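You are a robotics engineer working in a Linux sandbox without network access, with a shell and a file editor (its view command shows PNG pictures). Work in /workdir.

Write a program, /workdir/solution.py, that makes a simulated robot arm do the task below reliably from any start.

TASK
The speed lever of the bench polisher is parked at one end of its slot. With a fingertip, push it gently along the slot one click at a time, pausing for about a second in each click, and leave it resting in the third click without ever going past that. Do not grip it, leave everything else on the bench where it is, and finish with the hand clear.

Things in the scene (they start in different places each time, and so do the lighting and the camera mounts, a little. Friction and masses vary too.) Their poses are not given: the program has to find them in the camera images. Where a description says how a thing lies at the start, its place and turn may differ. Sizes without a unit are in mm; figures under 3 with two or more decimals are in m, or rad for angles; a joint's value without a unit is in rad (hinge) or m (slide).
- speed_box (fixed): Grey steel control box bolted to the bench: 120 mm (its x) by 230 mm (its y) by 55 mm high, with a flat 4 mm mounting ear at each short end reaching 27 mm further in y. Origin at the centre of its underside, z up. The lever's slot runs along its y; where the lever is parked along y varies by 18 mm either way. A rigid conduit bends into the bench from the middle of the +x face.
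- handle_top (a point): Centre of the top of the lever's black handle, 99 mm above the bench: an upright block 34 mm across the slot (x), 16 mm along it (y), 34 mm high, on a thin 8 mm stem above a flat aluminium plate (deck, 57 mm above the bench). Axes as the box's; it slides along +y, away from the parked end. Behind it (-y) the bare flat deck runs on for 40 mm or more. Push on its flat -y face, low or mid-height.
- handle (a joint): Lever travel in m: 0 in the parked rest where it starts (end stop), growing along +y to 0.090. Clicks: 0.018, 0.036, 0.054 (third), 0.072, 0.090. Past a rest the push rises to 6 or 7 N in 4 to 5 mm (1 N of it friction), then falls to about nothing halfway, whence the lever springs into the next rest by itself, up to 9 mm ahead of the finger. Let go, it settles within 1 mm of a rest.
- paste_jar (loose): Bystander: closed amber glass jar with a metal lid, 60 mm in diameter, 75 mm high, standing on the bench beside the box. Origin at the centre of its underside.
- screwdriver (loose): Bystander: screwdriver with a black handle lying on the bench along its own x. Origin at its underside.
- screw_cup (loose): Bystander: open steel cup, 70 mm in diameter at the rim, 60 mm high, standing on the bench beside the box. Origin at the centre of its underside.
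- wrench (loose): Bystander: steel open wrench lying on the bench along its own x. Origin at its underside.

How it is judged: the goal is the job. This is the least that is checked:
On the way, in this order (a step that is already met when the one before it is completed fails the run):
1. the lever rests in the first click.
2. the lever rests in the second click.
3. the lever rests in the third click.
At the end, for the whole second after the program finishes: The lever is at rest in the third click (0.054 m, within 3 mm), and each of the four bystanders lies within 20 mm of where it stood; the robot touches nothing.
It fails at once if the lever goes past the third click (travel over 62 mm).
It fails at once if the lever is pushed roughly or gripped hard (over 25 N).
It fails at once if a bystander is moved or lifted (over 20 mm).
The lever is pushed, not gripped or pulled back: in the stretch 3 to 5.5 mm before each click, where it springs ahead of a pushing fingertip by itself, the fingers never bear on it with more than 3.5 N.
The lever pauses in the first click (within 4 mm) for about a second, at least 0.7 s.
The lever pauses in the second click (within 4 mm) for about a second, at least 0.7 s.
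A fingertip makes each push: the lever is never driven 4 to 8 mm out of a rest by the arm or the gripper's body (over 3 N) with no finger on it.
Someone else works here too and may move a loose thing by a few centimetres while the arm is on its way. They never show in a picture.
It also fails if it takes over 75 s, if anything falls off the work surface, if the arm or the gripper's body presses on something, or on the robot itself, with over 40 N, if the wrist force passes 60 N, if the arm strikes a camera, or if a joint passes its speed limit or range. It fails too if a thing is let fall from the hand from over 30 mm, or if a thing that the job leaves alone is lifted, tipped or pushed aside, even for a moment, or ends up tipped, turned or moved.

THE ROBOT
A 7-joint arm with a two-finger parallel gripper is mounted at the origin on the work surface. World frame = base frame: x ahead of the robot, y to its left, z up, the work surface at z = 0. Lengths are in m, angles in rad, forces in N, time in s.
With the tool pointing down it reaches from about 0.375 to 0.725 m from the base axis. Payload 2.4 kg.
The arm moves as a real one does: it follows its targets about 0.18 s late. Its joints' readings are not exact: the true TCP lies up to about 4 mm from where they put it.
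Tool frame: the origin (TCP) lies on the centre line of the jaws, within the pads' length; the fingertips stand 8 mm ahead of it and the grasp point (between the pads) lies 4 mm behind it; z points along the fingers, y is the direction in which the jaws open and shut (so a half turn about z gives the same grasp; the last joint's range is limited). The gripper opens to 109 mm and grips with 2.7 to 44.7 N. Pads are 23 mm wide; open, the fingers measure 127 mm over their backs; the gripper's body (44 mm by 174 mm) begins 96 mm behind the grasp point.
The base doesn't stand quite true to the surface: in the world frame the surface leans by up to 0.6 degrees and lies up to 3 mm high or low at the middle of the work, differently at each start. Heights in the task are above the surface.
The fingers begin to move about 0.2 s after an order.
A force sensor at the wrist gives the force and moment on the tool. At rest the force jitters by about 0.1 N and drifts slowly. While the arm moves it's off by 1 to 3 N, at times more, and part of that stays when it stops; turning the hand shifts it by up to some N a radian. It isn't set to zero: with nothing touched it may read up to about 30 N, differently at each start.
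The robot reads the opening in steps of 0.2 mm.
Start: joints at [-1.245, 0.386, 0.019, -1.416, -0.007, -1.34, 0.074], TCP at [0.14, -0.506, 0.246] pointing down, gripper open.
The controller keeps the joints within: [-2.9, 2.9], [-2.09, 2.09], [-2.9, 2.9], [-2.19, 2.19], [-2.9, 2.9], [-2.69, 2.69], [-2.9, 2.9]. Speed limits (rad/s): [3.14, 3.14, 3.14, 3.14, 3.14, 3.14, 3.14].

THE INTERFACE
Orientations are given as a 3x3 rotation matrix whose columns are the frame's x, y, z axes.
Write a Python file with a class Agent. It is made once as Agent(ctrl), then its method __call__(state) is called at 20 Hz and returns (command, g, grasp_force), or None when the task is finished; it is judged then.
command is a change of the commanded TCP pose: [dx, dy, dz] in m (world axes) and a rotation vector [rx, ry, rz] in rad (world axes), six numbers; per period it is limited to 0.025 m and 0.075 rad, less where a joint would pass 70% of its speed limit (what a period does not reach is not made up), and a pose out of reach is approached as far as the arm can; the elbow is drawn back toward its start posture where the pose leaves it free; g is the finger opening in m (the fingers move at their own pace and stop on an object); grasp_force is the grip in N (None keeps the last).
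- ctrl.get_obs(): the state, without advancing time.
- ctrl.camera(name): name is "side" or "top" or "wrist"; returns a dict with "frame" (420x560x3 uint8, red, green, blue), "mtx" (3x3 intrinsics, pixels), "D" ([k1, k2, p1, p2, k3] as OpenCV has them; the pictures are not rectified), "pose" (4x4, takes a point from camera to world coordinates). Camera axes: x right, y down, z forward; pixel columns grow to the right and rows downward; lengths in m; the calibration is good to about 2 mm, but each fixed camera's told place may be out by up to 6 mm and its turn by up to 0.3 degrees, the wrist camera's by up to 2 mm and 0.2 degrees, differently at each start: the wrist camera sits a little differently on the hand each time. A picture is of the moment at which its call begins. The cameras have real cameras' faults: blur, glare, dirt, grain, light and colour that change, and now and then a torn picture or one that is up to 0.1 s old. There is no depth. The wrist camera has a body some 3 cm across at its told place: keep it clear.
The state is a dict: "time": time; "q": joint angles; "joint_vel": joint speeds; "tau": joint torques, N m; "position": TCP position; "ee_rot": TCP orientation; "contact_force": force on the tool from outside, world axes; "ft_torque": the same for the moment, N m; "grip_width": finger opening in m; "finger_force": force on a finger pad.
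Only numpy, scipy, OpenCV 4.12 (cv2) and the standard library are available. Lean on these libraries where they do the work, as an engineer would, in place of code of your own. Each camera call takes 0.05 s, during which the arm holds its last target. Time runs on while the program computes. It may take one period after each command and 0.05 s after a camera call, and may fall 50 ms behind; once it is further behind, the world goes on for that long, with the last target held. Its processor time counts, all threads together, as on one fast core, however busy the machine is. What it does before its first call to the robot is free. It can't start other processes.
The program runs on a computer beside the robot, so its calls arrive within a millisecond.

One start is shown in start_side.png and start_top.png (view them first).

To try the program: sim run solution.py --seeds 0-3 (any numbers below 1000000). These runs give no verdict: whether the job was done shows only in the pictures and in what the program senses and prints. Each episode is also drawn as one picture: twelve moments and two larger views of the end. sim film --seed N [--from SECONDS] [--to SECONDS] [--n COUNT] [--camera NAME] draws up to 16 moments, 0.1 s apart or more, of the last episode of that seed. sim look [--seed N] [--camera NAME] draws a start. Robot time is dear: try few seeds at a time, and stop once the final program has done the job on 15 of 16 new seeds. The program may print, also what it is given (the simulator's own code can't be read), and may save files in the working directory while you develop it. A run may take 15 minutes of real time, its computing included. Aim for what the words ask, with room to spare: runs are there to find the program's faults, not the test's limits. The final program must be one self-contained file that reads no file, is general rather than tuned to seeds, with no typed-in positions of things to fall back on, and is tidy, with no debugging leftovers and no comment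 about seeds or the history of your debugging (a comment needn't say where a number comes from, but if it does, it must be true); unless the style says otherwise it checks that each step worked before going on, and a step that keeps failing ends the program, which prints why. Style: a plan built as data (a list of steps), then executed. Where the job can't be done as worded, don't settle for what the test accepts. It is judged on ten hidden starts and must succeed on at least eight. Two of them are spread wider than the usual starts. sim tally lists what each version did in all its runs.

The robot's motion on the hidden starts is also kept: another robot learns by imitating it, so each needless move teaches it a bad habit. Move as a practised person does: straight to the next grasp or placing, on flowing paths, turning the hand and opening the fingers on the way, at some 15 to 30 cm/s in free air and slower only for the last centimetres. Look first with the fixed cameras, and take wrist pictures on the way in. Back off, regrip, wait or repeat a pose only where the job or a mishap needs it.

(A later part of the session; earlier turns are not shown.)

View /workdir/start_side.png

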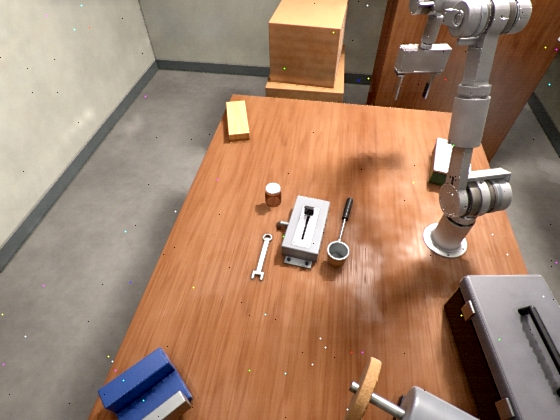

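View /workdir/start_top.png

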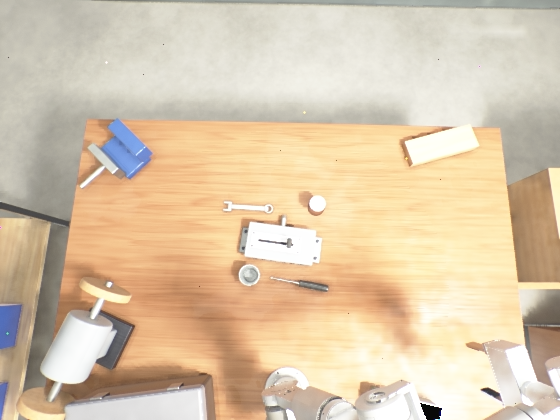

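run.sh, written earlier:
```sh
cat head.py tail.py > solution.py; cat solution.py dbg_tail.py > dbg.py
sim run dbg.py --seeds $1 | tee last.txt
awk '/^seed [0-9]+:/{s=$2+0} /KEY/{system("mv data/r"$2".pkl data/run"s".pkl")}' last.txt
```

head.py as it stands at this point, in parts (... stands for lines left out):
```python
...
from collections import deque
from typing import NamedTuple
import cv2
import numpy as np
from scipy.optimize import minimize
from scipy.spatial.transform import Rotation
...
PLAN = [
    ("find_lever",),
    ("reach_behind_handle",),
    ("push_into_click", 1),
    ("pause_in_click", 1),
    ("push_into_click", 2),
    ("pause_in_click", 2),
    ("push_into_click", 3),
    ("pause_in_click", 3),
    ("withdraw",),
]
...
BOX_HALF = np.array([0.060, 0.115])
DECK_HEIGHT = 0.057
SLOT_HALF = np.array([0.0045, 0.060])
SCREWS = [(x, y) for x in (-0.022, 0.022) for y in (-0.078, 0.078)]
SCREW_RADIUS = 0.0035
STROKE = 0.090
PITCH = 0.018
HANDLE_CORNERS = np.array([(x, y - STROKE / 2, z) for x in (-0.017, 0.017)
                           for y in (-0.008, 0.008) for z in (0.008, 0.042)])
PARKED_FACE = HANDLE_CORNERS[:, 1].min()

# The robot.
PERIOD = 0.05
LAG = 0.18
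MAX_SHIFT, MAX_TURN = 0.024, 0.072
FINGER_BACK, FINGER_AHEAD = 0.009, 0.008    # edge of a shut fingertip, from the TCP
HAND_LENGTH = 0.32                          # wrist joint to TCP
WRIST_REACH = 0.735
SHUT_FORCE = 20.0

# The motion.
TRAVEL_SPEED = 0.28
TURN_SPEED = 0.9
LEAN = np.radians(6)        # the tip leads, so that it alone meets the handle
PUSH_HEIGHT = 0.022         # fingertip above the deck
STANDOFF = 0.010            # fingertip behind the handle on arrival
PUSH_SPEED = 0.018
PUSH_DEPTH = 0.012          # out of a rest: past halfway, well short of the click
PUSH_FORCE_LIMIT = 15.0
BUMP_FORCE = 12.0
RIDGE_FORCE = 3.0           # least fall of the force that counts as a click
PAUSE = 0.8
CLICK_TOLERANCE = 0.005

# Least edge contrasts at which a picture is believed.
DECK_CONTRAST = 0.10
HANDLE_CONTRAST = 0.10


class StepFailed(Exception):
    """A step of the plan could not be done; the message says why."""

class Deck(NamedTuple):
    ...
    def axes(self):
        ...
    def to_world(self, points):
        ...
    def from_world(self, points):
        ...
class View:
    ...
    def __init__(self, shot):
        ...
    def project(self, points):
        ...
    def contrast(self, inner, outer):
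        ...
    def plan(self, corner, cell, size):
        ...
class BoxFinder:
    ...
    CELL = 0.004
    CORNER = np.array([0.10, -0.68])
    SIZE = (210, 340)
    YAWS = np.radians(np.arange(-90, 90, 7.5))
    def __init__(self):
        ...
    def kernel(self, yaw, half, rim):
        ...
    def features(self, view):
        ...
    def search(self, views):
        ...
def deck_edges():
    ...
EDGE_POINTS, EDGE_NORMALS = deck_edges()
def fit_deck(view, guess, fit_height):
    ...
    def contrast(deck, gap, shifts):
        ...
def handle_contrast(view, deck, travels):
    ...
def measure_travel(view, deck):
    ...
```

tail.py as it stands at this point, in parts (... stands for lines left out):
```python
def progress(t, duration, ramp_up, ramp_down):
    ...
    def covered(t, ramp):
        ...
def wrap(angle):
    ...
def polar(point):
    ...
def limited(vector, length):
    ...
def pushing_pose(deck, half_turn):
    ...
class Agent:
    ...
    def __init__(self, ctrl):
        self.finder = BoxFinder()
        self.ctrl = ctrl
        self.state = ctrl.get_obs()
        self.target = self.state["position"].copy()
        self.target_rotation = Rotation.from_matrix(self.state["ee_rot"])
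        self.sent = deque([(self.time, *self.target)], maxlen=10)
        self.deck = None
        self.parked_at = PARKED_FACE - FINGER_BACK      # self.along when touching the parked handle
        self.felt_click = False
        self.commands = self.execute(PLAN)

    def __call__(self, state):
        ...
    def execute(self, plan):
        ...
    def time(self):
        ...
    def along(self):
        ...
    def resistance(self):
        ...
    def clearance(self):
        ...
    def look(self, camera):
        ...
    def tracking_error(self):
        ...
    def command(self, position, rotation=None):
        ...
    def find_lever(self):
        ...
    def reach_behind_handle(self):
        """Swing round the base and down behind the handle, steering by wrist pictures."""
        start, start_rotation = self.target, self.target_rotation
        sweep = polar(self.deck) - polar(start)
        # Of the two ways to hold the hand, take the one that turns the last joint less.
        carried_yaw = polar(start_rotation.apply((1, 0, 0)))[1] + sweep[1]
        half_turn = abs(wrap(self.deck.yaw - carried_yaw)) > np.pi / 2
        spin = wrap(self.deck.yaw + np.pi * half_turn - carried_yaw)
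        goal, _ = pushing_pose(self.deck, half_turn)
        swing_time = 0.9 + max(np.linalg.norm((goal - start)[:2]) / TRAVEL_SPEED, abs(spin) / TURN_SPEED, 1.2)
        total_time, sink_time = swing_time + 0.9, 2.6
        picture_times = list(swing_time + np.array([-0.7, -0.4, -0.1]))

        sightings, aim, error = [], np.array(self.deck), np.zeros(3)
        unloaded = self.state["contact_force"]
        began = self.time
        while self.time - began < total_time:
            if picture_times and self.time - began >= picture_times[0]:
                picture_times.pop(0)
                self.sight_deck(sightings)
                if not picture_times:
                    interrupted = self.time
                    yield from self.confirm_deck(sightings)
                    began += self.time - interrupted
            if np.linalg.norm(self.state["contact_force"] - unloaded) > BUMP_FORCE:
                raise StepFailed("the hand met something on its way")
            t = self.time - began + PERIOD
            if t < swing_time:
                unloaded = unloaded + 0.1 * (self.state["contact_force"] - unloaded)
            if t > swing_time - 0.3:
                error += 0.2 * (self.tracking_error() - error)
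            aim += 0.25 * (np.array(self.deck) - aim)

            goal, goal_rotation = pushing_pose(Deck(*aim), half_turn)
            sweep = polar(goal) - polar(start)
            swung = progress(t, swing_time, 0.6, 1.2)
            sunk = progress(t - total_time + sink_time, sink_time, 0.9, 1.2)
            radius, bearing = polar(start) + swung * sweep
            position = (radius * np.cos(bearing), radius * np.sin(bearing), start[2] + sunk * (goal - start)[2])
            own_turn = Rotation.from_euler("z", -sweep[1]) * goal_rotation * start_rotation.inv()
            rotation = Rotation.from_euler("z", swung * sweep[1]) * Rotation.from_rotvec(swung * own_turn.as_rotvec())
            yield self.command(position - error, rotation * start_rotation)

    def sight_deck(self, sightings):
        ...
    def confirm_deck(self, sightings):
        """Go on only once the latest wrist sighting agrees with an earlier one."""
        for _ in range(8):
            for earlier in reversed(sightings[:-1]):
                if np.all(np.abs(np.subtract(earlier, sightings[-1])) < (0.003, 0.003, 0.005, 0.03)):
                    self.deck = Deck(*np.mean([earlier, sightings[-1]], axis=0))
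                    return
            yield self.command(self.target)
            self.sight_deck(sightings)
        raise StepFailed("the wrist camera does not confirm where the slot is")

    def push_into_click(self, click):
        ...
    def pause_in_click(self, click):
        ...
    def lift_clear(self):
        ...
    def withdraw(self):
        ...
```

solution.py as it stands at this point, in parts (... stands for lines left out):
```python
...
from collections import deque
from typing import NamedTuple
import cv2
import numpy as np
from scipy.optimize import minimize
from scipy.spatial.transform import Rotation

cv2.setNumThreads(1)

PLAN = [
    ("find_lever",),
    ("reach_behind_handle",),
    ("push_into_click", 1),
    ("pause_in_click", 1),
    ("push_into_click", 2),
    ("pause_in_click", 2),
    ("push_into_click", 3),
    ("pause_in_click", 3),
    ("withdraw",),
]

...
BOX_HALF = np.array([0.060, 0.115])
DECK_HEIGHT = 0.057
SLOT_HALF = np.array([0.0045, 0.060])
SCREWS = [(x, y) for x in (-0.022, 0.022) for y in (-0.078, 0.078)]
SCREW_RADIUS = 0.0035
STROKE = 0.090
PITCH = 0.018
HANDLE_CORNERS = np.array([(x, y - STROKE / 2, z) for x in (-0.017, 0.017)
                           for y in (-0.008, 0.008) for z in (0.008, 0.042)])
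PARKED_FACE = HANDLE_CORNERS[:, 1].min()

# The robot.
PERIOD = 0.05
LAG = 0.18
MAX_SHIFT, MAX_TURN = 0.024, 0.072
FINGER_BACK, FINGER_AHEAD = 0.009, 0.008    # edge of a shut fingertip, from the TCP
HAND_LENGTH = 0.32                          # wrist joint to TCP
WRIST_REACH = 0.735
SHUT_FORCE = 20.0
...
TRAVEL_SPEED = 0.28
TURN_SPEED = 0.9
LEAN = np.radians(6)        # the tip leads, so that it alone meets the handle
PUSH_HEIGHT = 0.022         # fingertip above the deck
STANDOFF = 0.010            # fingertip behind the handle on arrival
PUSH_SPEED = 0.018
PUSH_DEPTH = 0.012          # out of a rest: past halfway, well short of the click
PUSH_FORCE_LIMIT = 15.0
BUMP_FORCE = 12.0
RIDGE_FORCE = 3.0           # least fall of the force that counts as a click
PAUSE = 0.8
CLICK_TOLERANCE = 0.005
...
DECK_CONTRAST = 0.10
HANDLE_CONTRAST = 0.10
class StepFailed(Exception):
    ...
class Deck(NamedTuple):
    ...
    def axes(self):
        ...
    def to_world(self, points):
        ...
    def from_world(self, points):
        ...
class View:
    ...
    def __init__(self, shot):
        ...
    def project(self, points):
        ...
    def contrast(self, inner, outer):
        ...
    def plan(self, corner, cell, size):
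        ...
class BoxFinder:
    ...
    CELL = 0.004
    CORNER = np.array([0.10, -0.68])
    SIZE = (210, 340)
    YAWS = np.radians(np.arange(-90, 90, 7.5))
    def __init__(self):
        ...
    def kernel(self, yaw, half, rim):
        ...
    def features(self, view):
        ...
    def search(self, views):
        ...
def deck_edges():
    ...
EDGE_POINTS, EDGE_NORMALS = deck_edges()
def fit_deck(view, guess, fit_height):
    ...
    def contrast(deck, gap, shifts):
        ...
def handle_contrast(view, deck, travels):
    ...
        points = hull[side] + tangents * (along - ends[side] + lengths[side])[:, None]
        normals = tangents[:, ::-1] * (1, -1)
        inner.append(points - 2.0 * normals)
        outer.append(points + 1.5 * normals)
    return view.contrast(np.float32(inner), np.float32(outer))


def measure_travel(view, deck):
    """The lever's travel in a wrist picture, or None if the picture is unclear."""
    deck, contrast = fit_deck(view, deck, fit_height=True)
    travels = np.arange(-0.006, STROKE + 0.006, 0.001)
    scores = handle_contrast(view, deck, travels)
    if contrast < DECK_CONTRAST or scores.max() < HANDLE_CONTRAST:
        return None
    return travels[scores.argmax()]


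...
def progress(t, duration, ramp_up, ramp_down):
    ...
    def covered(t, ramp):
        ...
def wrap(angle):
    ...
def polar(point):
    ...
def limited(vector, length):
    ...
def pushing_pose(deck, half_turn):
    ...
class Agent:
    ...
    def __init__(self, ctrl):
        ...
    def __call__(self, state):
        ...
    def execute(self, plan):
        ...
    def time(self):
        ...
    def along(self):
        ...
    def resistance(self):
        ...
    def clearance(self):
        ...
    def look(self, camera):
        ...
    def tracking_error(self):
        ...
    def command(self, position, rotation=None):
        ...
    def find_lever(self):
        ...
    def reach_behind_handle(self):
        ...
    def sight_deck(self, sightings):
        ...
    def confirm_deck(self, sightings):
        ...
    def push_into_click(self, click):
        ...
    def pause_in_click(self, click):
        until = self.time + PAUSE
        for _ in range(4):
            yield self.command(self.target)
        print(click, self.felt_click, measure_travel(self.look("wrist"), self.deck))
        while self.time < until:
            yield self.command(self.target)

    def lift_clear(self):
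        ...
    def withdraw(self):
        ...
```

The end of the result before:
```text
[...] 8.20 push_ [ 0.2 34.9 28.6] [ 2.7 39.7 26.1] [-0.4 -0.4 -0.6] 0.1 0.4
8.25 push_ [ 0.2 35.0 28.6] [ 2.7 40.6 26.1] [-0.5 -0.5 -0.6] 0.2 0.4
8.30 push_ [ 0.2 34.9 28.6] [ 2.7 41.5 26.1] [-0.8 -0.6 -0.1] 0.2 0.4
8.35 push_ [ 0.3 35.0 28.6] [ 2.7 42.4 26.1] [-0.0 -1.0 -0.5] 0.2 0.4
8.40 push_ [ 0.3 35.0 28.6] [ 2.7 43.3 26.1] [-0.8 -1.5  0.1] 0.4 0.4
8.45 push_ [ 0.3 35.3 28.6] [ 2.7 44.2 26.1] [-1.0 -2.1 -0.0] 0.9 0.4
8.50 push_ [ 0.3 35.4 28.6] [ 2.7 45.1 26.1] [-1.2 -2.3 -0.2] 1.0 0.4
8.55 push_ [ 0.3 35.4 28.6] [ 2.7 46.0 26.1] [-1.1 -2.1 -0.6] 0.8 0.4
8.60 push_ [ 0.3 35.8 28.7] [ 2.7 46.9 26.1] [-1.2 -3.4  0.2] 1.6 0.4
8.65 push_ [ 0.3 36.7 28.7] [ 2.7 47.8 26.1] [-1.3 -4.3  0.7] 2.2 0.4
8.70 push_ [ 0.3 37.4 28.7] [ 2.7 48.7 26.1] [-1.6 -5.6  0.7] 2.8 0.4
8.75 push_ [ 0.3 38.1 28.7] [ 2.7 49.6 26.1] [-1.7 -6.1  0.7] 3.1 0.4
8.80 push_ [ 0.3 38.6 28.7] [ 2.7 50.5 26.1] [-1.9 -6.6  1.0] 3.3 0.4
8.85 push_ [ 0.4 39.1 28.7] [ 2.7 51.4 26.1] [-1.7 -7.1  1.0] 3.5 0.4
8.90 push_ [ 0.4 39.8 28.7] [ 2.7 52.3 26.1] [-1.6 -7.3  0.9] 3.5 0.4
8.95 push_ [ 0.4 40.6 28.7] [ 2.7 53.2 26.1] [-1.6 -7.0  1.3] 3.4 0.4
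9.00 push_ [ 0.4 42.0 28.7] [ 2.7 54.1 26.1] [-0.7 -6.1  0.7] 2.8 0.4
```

```bash
cd /workdir; cat > wp.py <<'E'
import sys,pickle
from solution import *
rows=[]
for s in sys.argv[1:]:
    d=pickle.load(open(f'data/run{s}.pkl','rb')); D=Deck(*d['deck']); ims=[]
    for t,n,p in d['pics'][-4:]:
        v=View(p); f,c=fit_deck(v,D,True); tr=measure_travel(v,D)
        im=cv2.resize(v.colour[150:330,180:380,::-1],None,fx=2.4,fy=2.4,interpolation=cv2.INTER_CUBIC)
        P=lambda q:((v.project(f.to_world(q))-(180,150)+.5)*2.4).astype(int)
        for q in P(EDGE_POINTS): cv2.circle(im,tuple(map(int,q)),1,(0,255,0),-1)
        if tr is not None:
            for q in P(HANDLE_CORNERS+(0,tr,0)): cv2.circle(im,tuple(map(int,q)),2,(0,0,255),-1)
        cv2.putText(im,f'{s} {c:.2f} {tr and round(tr*1e3,1)}',(5,20),0,.7,(0,255,255),2); ims.append(im)
    rows.append(np.hstack(ims))
cv2.imwrite('pics/a.png',np.vstack(rows))
E
python3 wp.py 3
```

View /workdir/pics/a.png

View /workdir/pics/film_19_3.png

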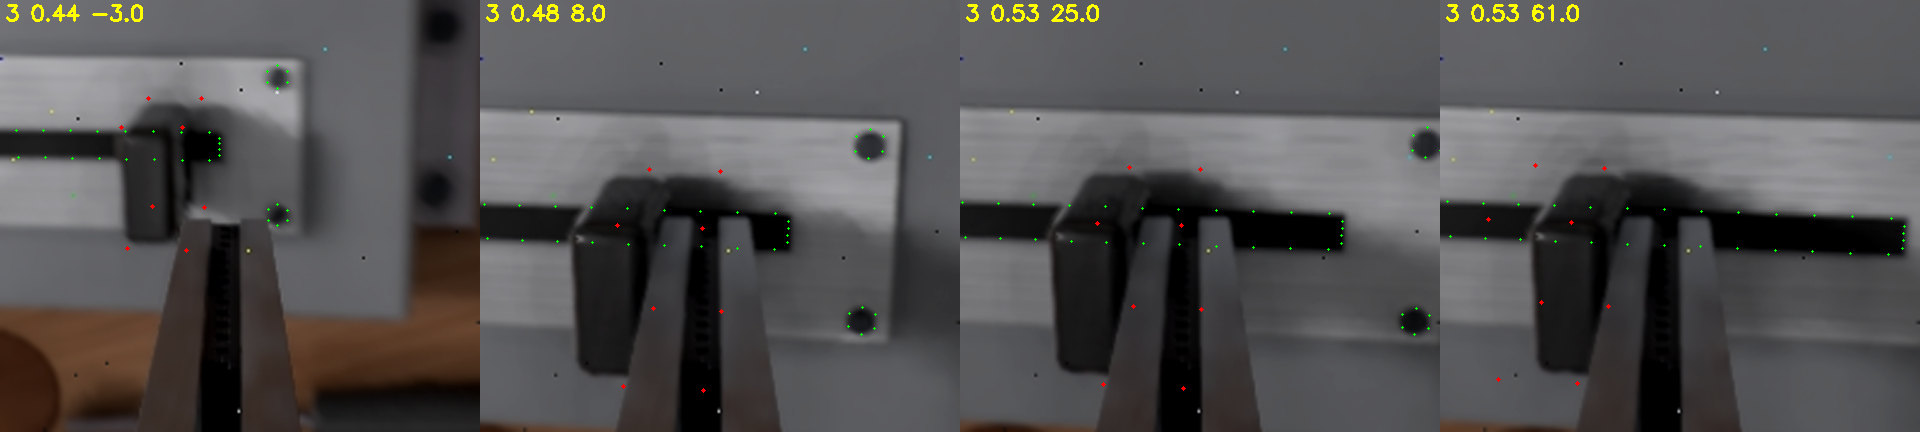

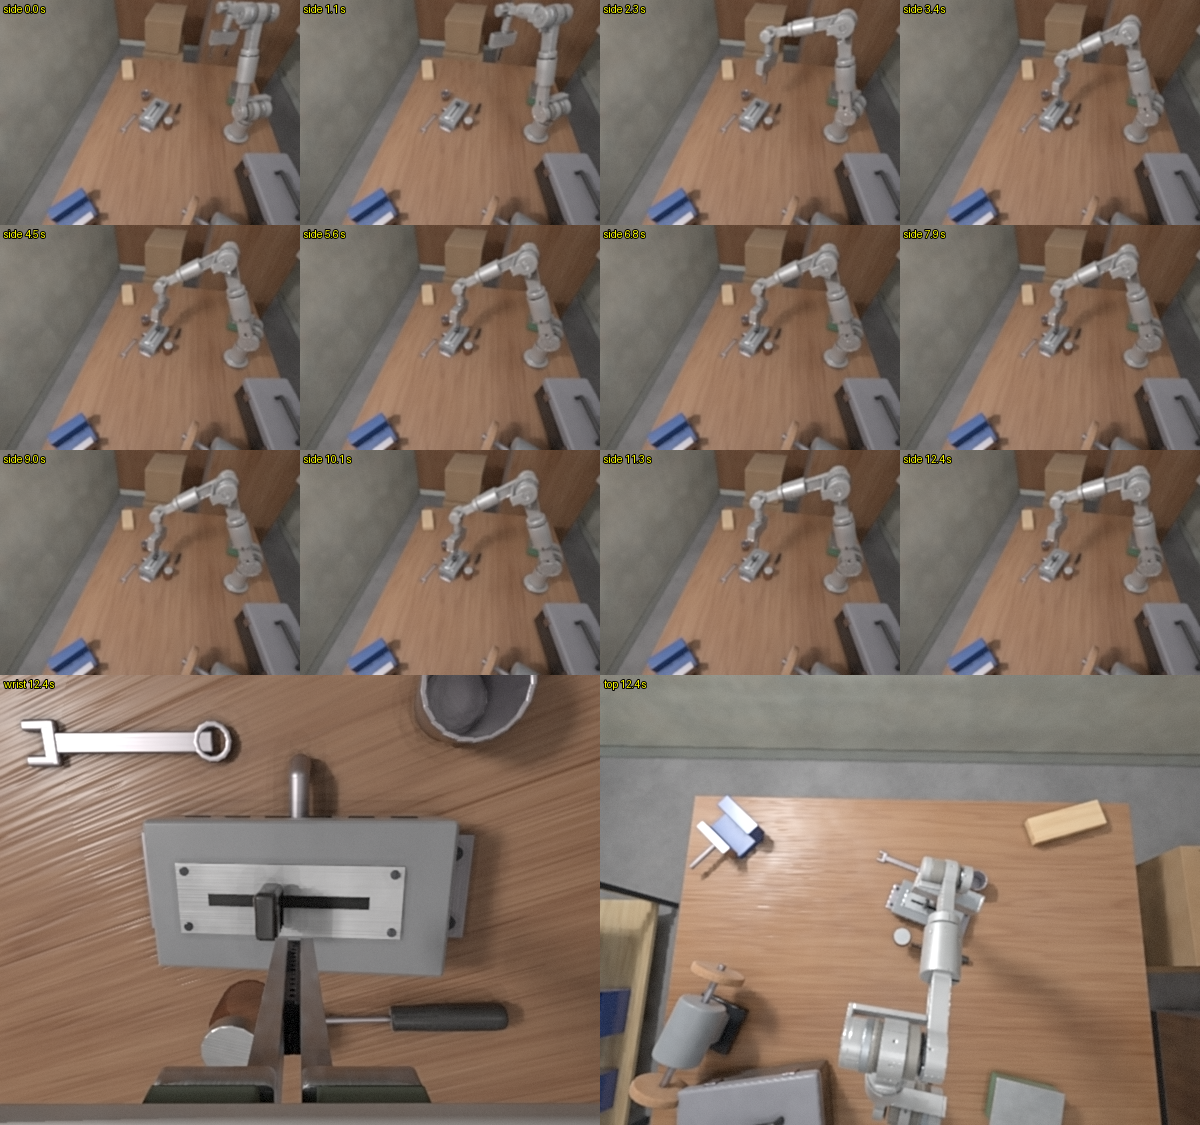

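```bash
cd /workdir; python3 - <<'E'
h=open('head.py').read()
h=h[:h.index('def measure_travel')]+'''def measure_travel(view, deck, least):
    """The lever's travel from the handle's leading top edge, or None if the picture is unclear."""
    deck, contrast = fit_deck(view, deck, fit_height=True)
    travels = np.arange(least, STROKE + 0.004, 0.0005)
    edge = np.array([[(x, PARKED_FRONT + travel, 0.039) for x in np.linspace(-0.012, 0.012, 16)]
                     for travel in travels])
    scores = view.contrast(*(view.project(deck.to_world(edge + (0, gap, 0))) for gap in (-0.0012, 0.0012)))
    if contrast < DECK_CONTRAST or scores.max() < HANDLE_CONTRAST:
        return None
    return travels[scores.argmax()]
'''
h=h.replace("PARKED_FACE = HANDLE_CORNERS[:, 1].min()","PARKED_FACE, PARKED_FRONT = HANDLE_CORNERS[:, 1].min(), HANDLE_CORNERS[:, 1].max()")
open('head.py','w').write(h)
t=open('tail.py').read()
t=t.replace('self.look("wrist"), self.deck))','self.look("wrist"), self.deck, self.along - self.parked_at - 0.006))')
open('tail.py','w').write(t)
E
cat > exp_tail.py <<'E'

PLAN=PLAN[:2]+[(n,k) for k in (1,2,3,4) for n in ('push_into_click','pause_in_click')]+PLAN[-1:]
def push_into_click(self, click):
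    creep,trig,back={1:(.008,.0065,.012),2:(.008,.0055,.012),3:(.018,.005,.012),4:(.012,.0055,.011)}[click]
    fw=self.deck.axes[:,1]
    ty=lambda: self.deck.from_world(self.target)[1]
    if click==1: self.off=self.along-ty(); self.touched=False
    u=self.resistance; sp=0
    for i in range(120):
        f=self.resistance-u
        if not self.touched and f>2.5: self.touched=True; self.parked_at=self.along-.0007; print('touch',self.parked_at+.062,self.off)
        rest=self.parked_at+(click-1)*PITCH
        if f>14 or (self.touched and self.along-rest>trig): break
        sp=min(sp+.008,.022 if ty()+self.off-rest<.011 else creep)
        yield self.command(self.target+sp*PERIOD*fw)
    yield self.command(self.target+(rest+back-self.off-ty())*fw)
    for i in range(6): yield self.command(self.target)
Agent.push_into_click=push_into_click
E
cat head.py tail.py > solution.py; cat solution.py exp_tail.py dbg_tail.py > exp.py
cat > plot.py <<'E'
import sys,pickle
from solution import *
rows=[]
for s in sys.argv[1:]:
    d=pickle.load(open(f'data/run{s}.pkl','rb')); D=Deck(*d['deck']); L=[l for l in d['log'] if l[2][:2] in('pu','pa','wi')]
    t=np.array([l[0]['time'] for l in L]); t-=t[0]; im=np.full((440,1800,3),255,'u1')
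    y=np.array([D.from_world(l[0]['position'])[1]-d['parked'] for l in L])*1e3; c=np.array([D.from_world(l[1])[1]-d['parked'] for l in L])*1e3; c+=y[0]-c[0]
    f=np.array([-l[0]['contact_force']@D.axes[:,1] for l in L]); f-=f[0]; ff=np.array([l[0]['finger_force'] for l in L])*2
    for k in range(5): cv2.line(im,(0,390-k*90),(1800,390-k*90),(190,190,190))
    for k in range(13): cv2.line(im,(k*140,0),(k*140,440),(225,225,225))
    for v,col in((y,(0,0,0)),(c,(255,0,0)),(f*3,(0,0,255)),(ff*3,(0,160,0))): cv2.polylines(im,[np.c_[t*140,390-v*5].astype('i4')],False,col,1,cv2.LINE_AA)
    cv2.putText(im,s,(5,25),0,.8,(0,0,0),2); rows.append(im)
cv2.imwrite('pics/b.png',np.vstack(rows))
E
for s in 0 6; do sim run exp.py --seeds $s | tee last.txt; awk '/^seed [0-9]+:/{s=$2+0} /KEY/{system("mv data/r"$2".pkl data/run"s".pkl")}' last.txt; done; python3 plot.py 0 6 3
```

View /workdir/pics/b.png

```text
seed 0: ran (15.0 s, 0.2 s of it while the program computed)
  peaks (forces smoothed over 0.04 s; joint_speed as a share of its limit): {'wrist_N': 9.48, 'joint_speed': 0.21}
  printed:
    fixed [  640.8   -99.8    57.  -1479.2]
      t 2.45 0 []
    fixed [  640.8   -99.8    57.  -1479.2]
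      t 2.75 1 [[  639.4   -96.5    59.5 -1467.4]]
      t 3.05 2 [[  638.6   -96.9    60.8 -1467.9]]
    touch 0.0006244270718084102 -0.0031183831828873326
    1 False 0.016650699745993723
    2 False 0.03432862214608883
    3 False 0.0527038443982317
    4 False 0.07046785819524062
    Done: the lever rests in the third click and the hand is clear.
    KEY 23859
seed 0 drawn, picture: /workdir/pics/film_20_0.png
1 run
seed 6: ran (15.75 s, 0.1 s of it while the program computed)
  peaks (forces smoothed over 0.04 s; joint_speed as a share of its limit): {'wrist_N': 9.16, 'joint_speed': 0.13}
  printed:
    fixed [ 588.4 -147.2   57.   218.5]
      t 2.30 0 []
    fixed [ 588.4 -147.2   57.   218.5]
      t 2.60 1 [[ 587.4 -143.4   60.7  223.1]]
      t 2.90 2 [[ 588.1 -144.1   61.6  218.7]]
    touch 0.00032479779670663983 0.0009956754055943234
    1 False 0.01761856837669499
    2 False 0.03530704152967334
    3 False 0.052776557699652414
    4 False 0.0710112265064076
    Done: the lever rests in the third click and the hand is clear.
    KEY 72108
seed 6 drawn, picture: /workdir/pics/film_21_6.png
1 run
```

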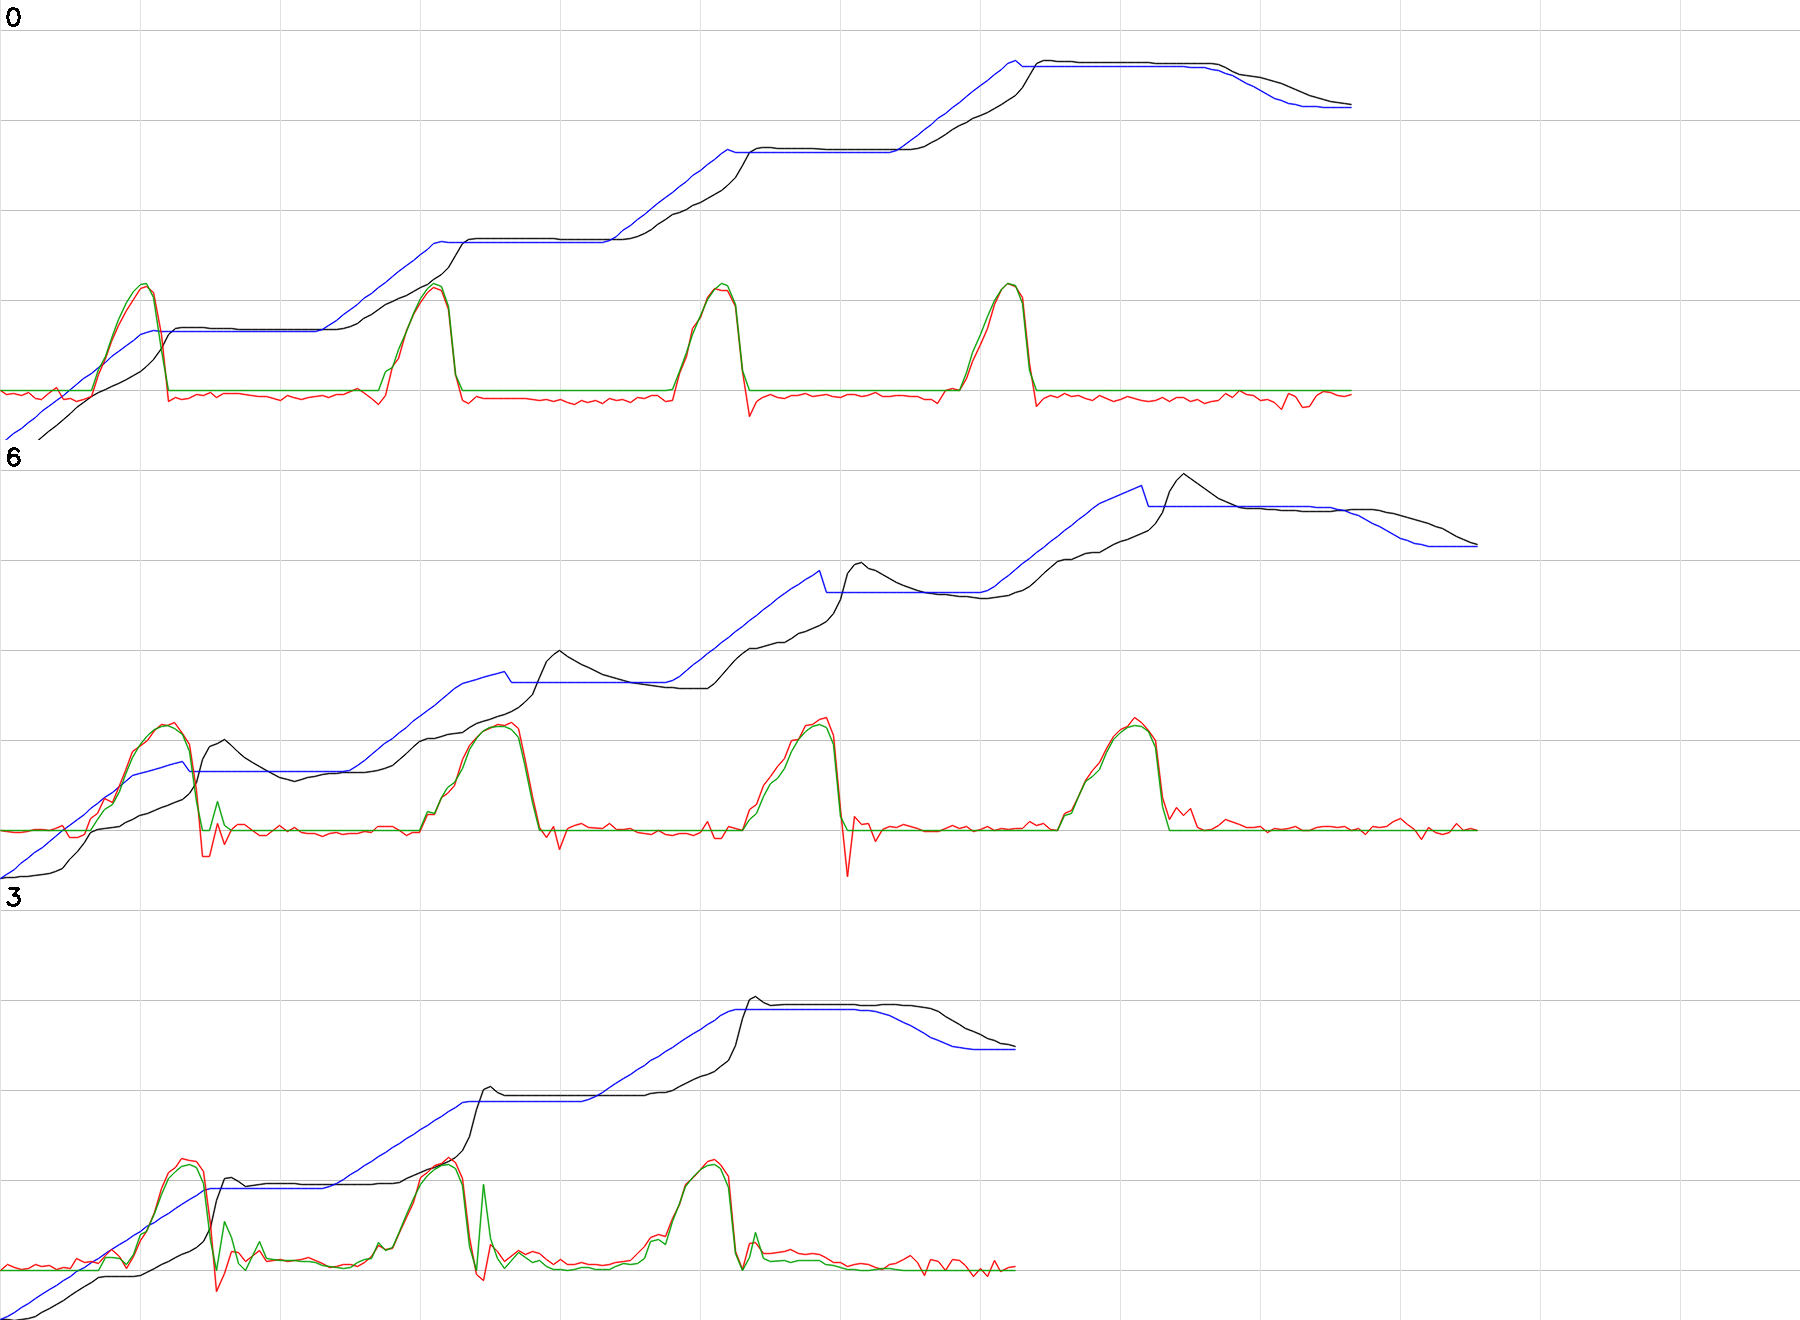

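```bash
cd /workdir; python3 - <<'E'
h=open('head.py').read()
h=h[:h.index('def measure_travel')]+'''def rests_with_edge(view, deck):
    """The rests (0 is parked) where a wrist picture has an edge like the handle's leading one."""
    deck, contrast = fit_deck(view, deck, fit_height=True)
    if contrast < DECK_CONTRAST:
        return []
    edges = np.array([[(x, PARKED_FRONT + slack, SHOULDER_HEIGHT) for x in np.linspace(-0.012, 0.012, 16)]
                      for slack in np.linspace(-0.003, 0.003, 13)])
    return [rest for rest in range(round(STROKE / PITCH) + 1)
            if view.contrast(*(view.project(deck.to_world(edges + (0, rest * PITCH + gap, 0)))
                               for gap in (-0.0012, 0.0012))).max() > HANDLE_CONTRAST]
'''
h=h.replace("\n\n# The robot.","\nSHOULDER_HEIGHT = 0.039     # the handle's rounded top edge, above the deck\n\n# The robot.")
a=h.index('PUSH_SPEED ='); b=h.index('\n# Least edge')
h=h[:a]+'''PUSH_SPEED = 0.022
CREEP_SPEED = 0.012
CREST = 0.005               # out of a rest: the push is past its peak
PUSH_DEPTH = 0.012          # out of a rest: past halfway, well short of the click
PAUSE = 0.65                # with the next run-up, the lever rests for about a second
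CLEAR_HEIGHT = 0.060        # fingertips over the handle at the end

TOUCH_FORCE = 2.0
RIDGE_FORCE = 4.0           # least peak that counts as a ridge
RIDGE_STIFFNESS = 3000.0    # N/m, at the start of a push
PUSH_FORCE_LIMIT = 14.0
BUMP_FORCE = 12.0
WRIST_FORCE_ERROR = 2.0
'''+h[b:]
open('head.py','w').write(h)

t=open('tail.py').read()
t=t.replace("        self.felt_click = False\n","")
t=t.replace("        self.deck = None\n","        self.error = np.zeros(3)                        # smoothed tracking error of the free arm\n        self.deck = None\n")
t=t.replace("[-0.7, -0.4, -0.1]","[-0.35, -0.15, 0.05]")
t=t.replace("sightings, aim, error = [], np.array(self.deck), np.zeros(3)","sightings, aim = [], np.array(self.deck)")
t=t.replace("error += 0.2 * (self.tracking_error() - error)","self.error += 0.2 * (self.tracking_error() - self.error)").replace("position - error,","position - self.error,")
t=t.replace("(0.003, 0.003, 0.005, 0.03)","(0.003, 0.003, 0.007, 0.03)")
t=t[:t.index('    def push_into_click')]+'''    def push_into_click(self, click):
        """Push the handle over the next ridge, and feel it spring away.

        The arm yields by millimetres under the push and would spring after the
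        lever, so its target is eased back to PUSH_DEPTH as the crest is passed.
        """
        unloaded = self.resistance
        touched = click > 1
        peak, speed, crest, eased_at = 0.0, 0.0, CREST, None
        deadline = self.time + 6.0
        while self.time < deadline:
            # With one finger loaded, the pad reading is half its force.
            force = max(2 * self.state["finger_force"], self.resistance - unloaded - WRIST_FORCE_ERROR)
            peak = max(peak, force)
            if force > PUSH_FORCE_LIMIT:
                raise StepFailed(f"the lever resists with {force:.0f} N before click {click}")
            if not touched and force > TOUCH_FORCE and abs(self.along - self.parked_at) < 0.007:
                touched, self.parked_at = True, self.along - force / RIDGE_STIFFNESS

            rest = self.parked_at + (click - 1) * PITCH
            depth = self.along - rest
            aimed_depth = self.deck.from_world(self.target + self.error)[1] - rest
            if peak > RIDGE_FORCE and depth > PITCH / 2 and force < TOUCH_FORCE:
                return
            if peak < RIDGE_FORCE and depth > PUSH_DEPTH:
                raise StepFailed(f"the finger felt no ridge before click {click}")

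            if eased_at is None and peak > RIDGE_FORCE and depth > crest:
                eased_at = self.time
            elif eased_at is not None and self.time - eased_at > 0.5:
                eased_at, speed, crest = None, 0.0, max(crest, depth) + 0.002     # it hung: push on
            if eased_at is None:
                speed = min(speed + PUSH_SPEED / 3, PUSH_SPEED if aimed_depth < PUSH_DEPTH else CREEP_SPEED)
                advance = speed * PERIOD
            else:
                advance = min(max(PUSH_DEPTH, crest + 0.003) - aimed_depth, PUSH_SPEED * PERIOD)
            yield self.command(self.target + advance * self.deck.axes[:, 1])
        raise StepFailed(f"the lever does not spring into click {click}")

    def pause_in_click(self, click):
        """Hold still, and meanwhile see that the handle is in this click."""
        until = self.time + PAUSE
        yield from self.hold(self.time + 0.25)
        seen = []
        for _ in range(3):
            seen.append(rests_with_edge(self.look("wrist"), self.deck))
            if click in seen[-1]:
                break
            yield self.command(self.target)
        else:
            if all(max(rests, default=0) > click for rests in seen):
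                raise StepFailed(f"the handle is seen beyond click {click}")
            print(f"Click {click} was felt, but the pictures are too unclear to confirm it.")
        yield from self.hold(until)

    def withdraw(self):
        """Leave the lever and check that the hand is clear."""
        yield from self.lift_clear()
        if self.clearance < CLEAR_HEIGHT / 2:
            raise StepFailed("the hand did not rise clear of the handle")

    def hold(self, until):
        while self.time < until - PERIOD / 2:
            yield self.command(self.target)

    def lift_clear(self):
        """Rise on a curve that leaves the handle's face backward."""
        start, began, duration = self.target, self.time, 1.0
        rise = max(CLEAR_HEIGHT - self.clearance, 0)
        while self.time - began < duration + LAG:
            t = self.time - began + PERIOD
            move = (0, -0.008 * progress(t, 0.6, 0.2, 0.4), rise * progress(t, duration, 0.5, 0.5))
            yield self.command(start + self.deck.axes @ move)
'''
open('tail.py','w').write(t)
E
cat > summ.py <<'E'
import sys,pickle
from solution import *
np.set_printoptions(precision=1,suppress=True,linewidth=220,floatmode='fixed')
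def travel(v,D,least):
    D,c=fit_deck(v,D,True); tr=np.arange(least,.094,.0005)
    e=np.array([[(x,PARKED_FRONT+t,.039) for x in np.linspace(-.012,.012,16)] for t in tr])
    s=v.contrast(*(v.project(D.to_world(e+(0,g,0))) for g in(-.0012,.0012))); return '%.1f(%.2f/%.2f)'%(tr[s.argmax()]*1e3,s.max(),c)
for s in sys.argv[1:]:
    d=pickle.load(open(f'data/run{s}.pkl','rb')); D=Deck(*d['deck']); L=d['log']
    t=np.array([l[0]['time'] for l in L]); P=np.array([D.from_world(l[0]['position']) for l in L]); y=(P[:,1]-d['parked'])*1e3
    ff=np.array([2*l[0]['finger_force'] for l in L]); n=np.array([l[2][:2] for l in L]); q=np.array([l[0]['q'] for l in L]); on=np.isin(n,['pu','pa'])
    st=on&(y>0)&(y%18>12.5)&(y%18<15.5); i0=np.argmax(on)
    cr=lambda a:t[np.argmax(on&(y>a))]
    pics=[p for tt,nn,p in d['pics'] if tt>t[i0]]
    low=(n=='re')&(P[:,2]<.052)
    print(s,'r%.2f'%np.hypot(*L[i0][0]['position'][:2]),'yaw%4.0f'%np.degrees(D.yaw),'touch%5.1f'%((d['parked']+.062)*1e3),'gap%.1f'%-y[low].max(),'xz',P[on][-1,[0,2]]*1e3,'F%.1f'%ff.max(),'stretch%.1f(%d)'%(ff[st].max(initial=0),st.sum()),'pauseF%.1f reachF%.1f outF%.1f'%(ff[n=='pa'].max(),ff[n=='re'].max(),ff[n=='wi'].max(initial=0)),'ymax%.1f'%y[on].max(),'dwell%.2f %.2f'%(cr(22)-cr(10),cr(40)-cr(28)),'q4 %.2f q7 %.1f'%(q[:,3].max(),abs(q[:,6]).max()),'pics',len(d['pics']),*[travel(View(p),D,.008+.018*min(k,2)) for k,p in enumerate(pics)])
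E
bash run.sh 1 ; bash run.sh 7-11; python3 summ.py 1 7 8 9 10 11; python3 plot.py 1 7 9 11
```

View /workdir/pics/b.png

```text
seed 1: ran (11.72 s, 0.12 s of it while the program computed)
  peaks (forces smoothed over 0.04 s; joint_speed as a share of its limit): {'wrist_N': 9.16, 'joint_speed': 0.17}
  printed:
    fixed [ 620.8 -157.1   57.   979.6]
      t 2.97 1 [[ 622.9 -158.1   58.3 1007.7]]
      t 3.17 2 [[ 622.9 -158.8   58.3 1002.2]]
      t 3.37 3 [[ 622.6 -159.    57.3  999.8]]
    Done: the lever rests in the third click and the hand is clear.
    KEY 30512
seed 1 drawn, picture: /workdir/pics/film_22_1.png
1 run
seed 7: ran (12.91 s, 0.21 s of it while the program computed)
  peaks (forces smoothed over 0.04 s; joint_speed as a share of its limit): {'wrist_N': 10.08, 'joint_speed': 0.16}
  printed:
    fixed [ 684.3  175.6   57.  -633.5]
      t 3.56 1 [[ 682.1  180.7   60.3 -608.6]]
      t 3.76 2 [[ 682.1  180.1   61.3 -611.3]]
      t 3.96 3 [[ 682.   179.6   61.8 -614. ]]
    Done: the lever rests in the third click and the hand is clear.
    KEY 64065
seed 8: ran (12.8 s, 0.15 s of it while the program computed)
  peaks (forces smoothed over 0.04 s; joint_speed as a share of its limit): {'wrist_N': 9.28, 'joint_speed': 0.15}
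  printed:
    fixed [526.6 185.7  57.  714.6]
      t 3.45 1 [[524.7 192.8  55.5 729.6]]
      t 3.65 2 [[525.8 192.1  57.5 727.8]]
      t 3.85 3 [[525.7 192.4  57.4 726.1]]
    Done: the lever rests in the third click and the hand is clear.
    KEY 23954
seed 9: ran (12.6 s, 0.15 s of it while the program computed)
  peaks (forces smoothed over 0.04 s; joint_speed as a share of its limit): {'wrist_N': 9.42, 'joint_speed': 0.14}
  printed:
    fixed [605.8  50.4  57.  514.9]
      t 3.25 1 [[602.1  44.7  56.1 519.1]]
      t 3.45 2 [[602.7  44.4  57.  518.6]]
      t 3.65 3 [[602.5  44.4  56.6 517.9]]
    Done: the lever rests in the third click and the hand is clear.
    KEY 81734
seed 10: ran (12.09 s, 0.14 s of it while the program computed)
  peaks (forces smoothed over 0.04 s; joint_speed as a share of its limit): {'wrist_N': 8.1, 'joint_speed': 0.17}
  printed:
    fixed [ 623.4 -147.7   57.  -753.9]
      t 2.59 1 [[ 624.7 -144.4   53.7 -736.7]]
      t 2.79 2 [[ 624.4 -146.6   57.3 -738.2]]
      t 2.99 3 [[ 624.  -146.9   57.2 -736.9]]
    Done: the lever rests in the third click and the hand is clear.
    KEY 43390
seed 11: ran (11.6 s, 0.15 s of it while the program computed)
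  peaks (forces smoothed over 0.04 s; joint_speed as a share of its limit): {'wrist_N': 9.78, 'joint_speed': 0.24}
  printed:
    fixed [  549.4   -45.9    57.  -1563.4]
      t 2.75 1 [[  545.8   -40.7    54.7 -1547.8]]
      t 2.95 2 [[  546.2   -40.3    53.5 -1548.5]]
      t 3.15 3 [[  546.    -40.5    53.9 -1548.3]]
    Done: the lever rests in the third click and the hand is clear.
    KEY 53668
seed 7 drawn, picture: /workdir/pics/film_27_7.png
seed 8 drawn, picture: /workdir/pics/film_27_8.png
seed 9 drawn, picture: /workdir/pics/film_27_9.png
seed 10 drawn, picture: /workdir/pics/film_27_10.png
seed 11 drawn, picture: /workdir/pics/film_27_11.png
5 run
1 r0.71 yaw  57 touch -1.1 gap8.1 xz [ 1.2 28.9] F7.1 stretch0.0(41) pauseF0.4 reachF0.0 outF0.0 ymax49.8 dwell1.45 1.50 q4 -0.79 q7 1.2 pics 8 17.0(0.45/0.42) 34.5(0.44/0.45) 52.5(0.45/0.48)
7 r0.65 yaw -35 touch -0.7 gap8.6 xz [-0.6 28.6] F7.1 stretch0.0(39) pauseF1.4 reachF0.0 outF0.0 ymax50.0 dwell1.55 1.60 q4 -1.06 q7 0.9 pics 8 16.0(0.52/0.47) 34.5(0.53/0.47) 52.0(0.56/0.51)
8 r0.59 yaw  42 touch -0.7 gap7.6 xz [-0.3 28.5] F7.0 stretch0.0(26) pauseF0.9 reachF0.0 outF0.0 ymax53.5 dwell1.60 1.65 q4 -1.30 q7 0.4 pics 8 17.5(0.49/0.41) 35.5(0.52/0.43) 53.0(0.56/0.43)
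9 r0.64 yaw  30 touch  1.5 gap9.4 xz [ 0.1 29.0] F7.1 stretch0.0(30) pauseF1.4 reachF0.0 outF0.0 ymax53.6 dwell1.60 1.65 q4 -1.14 q7 0.4 pics 8 18.0(0.30/0.26) 35.5(0.31/0.36) 53.5(0.32/0.37)
10 r0.61 yaw -42 touch -1.2 gap6.6 xz [ 0.2 28.5] F7.0 stretch0.0(26) pauseF1.3 reachF0.0 outF0.0 ymax53.6 dwell1.65 1.65 q4 -1.27 q7 0.5 pics 8 17.5(0.56/0.44) 35.0(0.59/0.47) 53.0(0.57/0.47)
11 r0.48 yaw -89 touch  0.8 gap10.8 xz [-1.0 28.3] F7.1 stretch0.0(21) pauseF1.5 reachF0.0 outF0.0 ymax48.7 dwell1.40 1.45 q4 -1.42 q7 1.6 pics 8 17.0(0.52/0.41) 34.5(0.52/0.43) 52.5(0.53/0.45)
```

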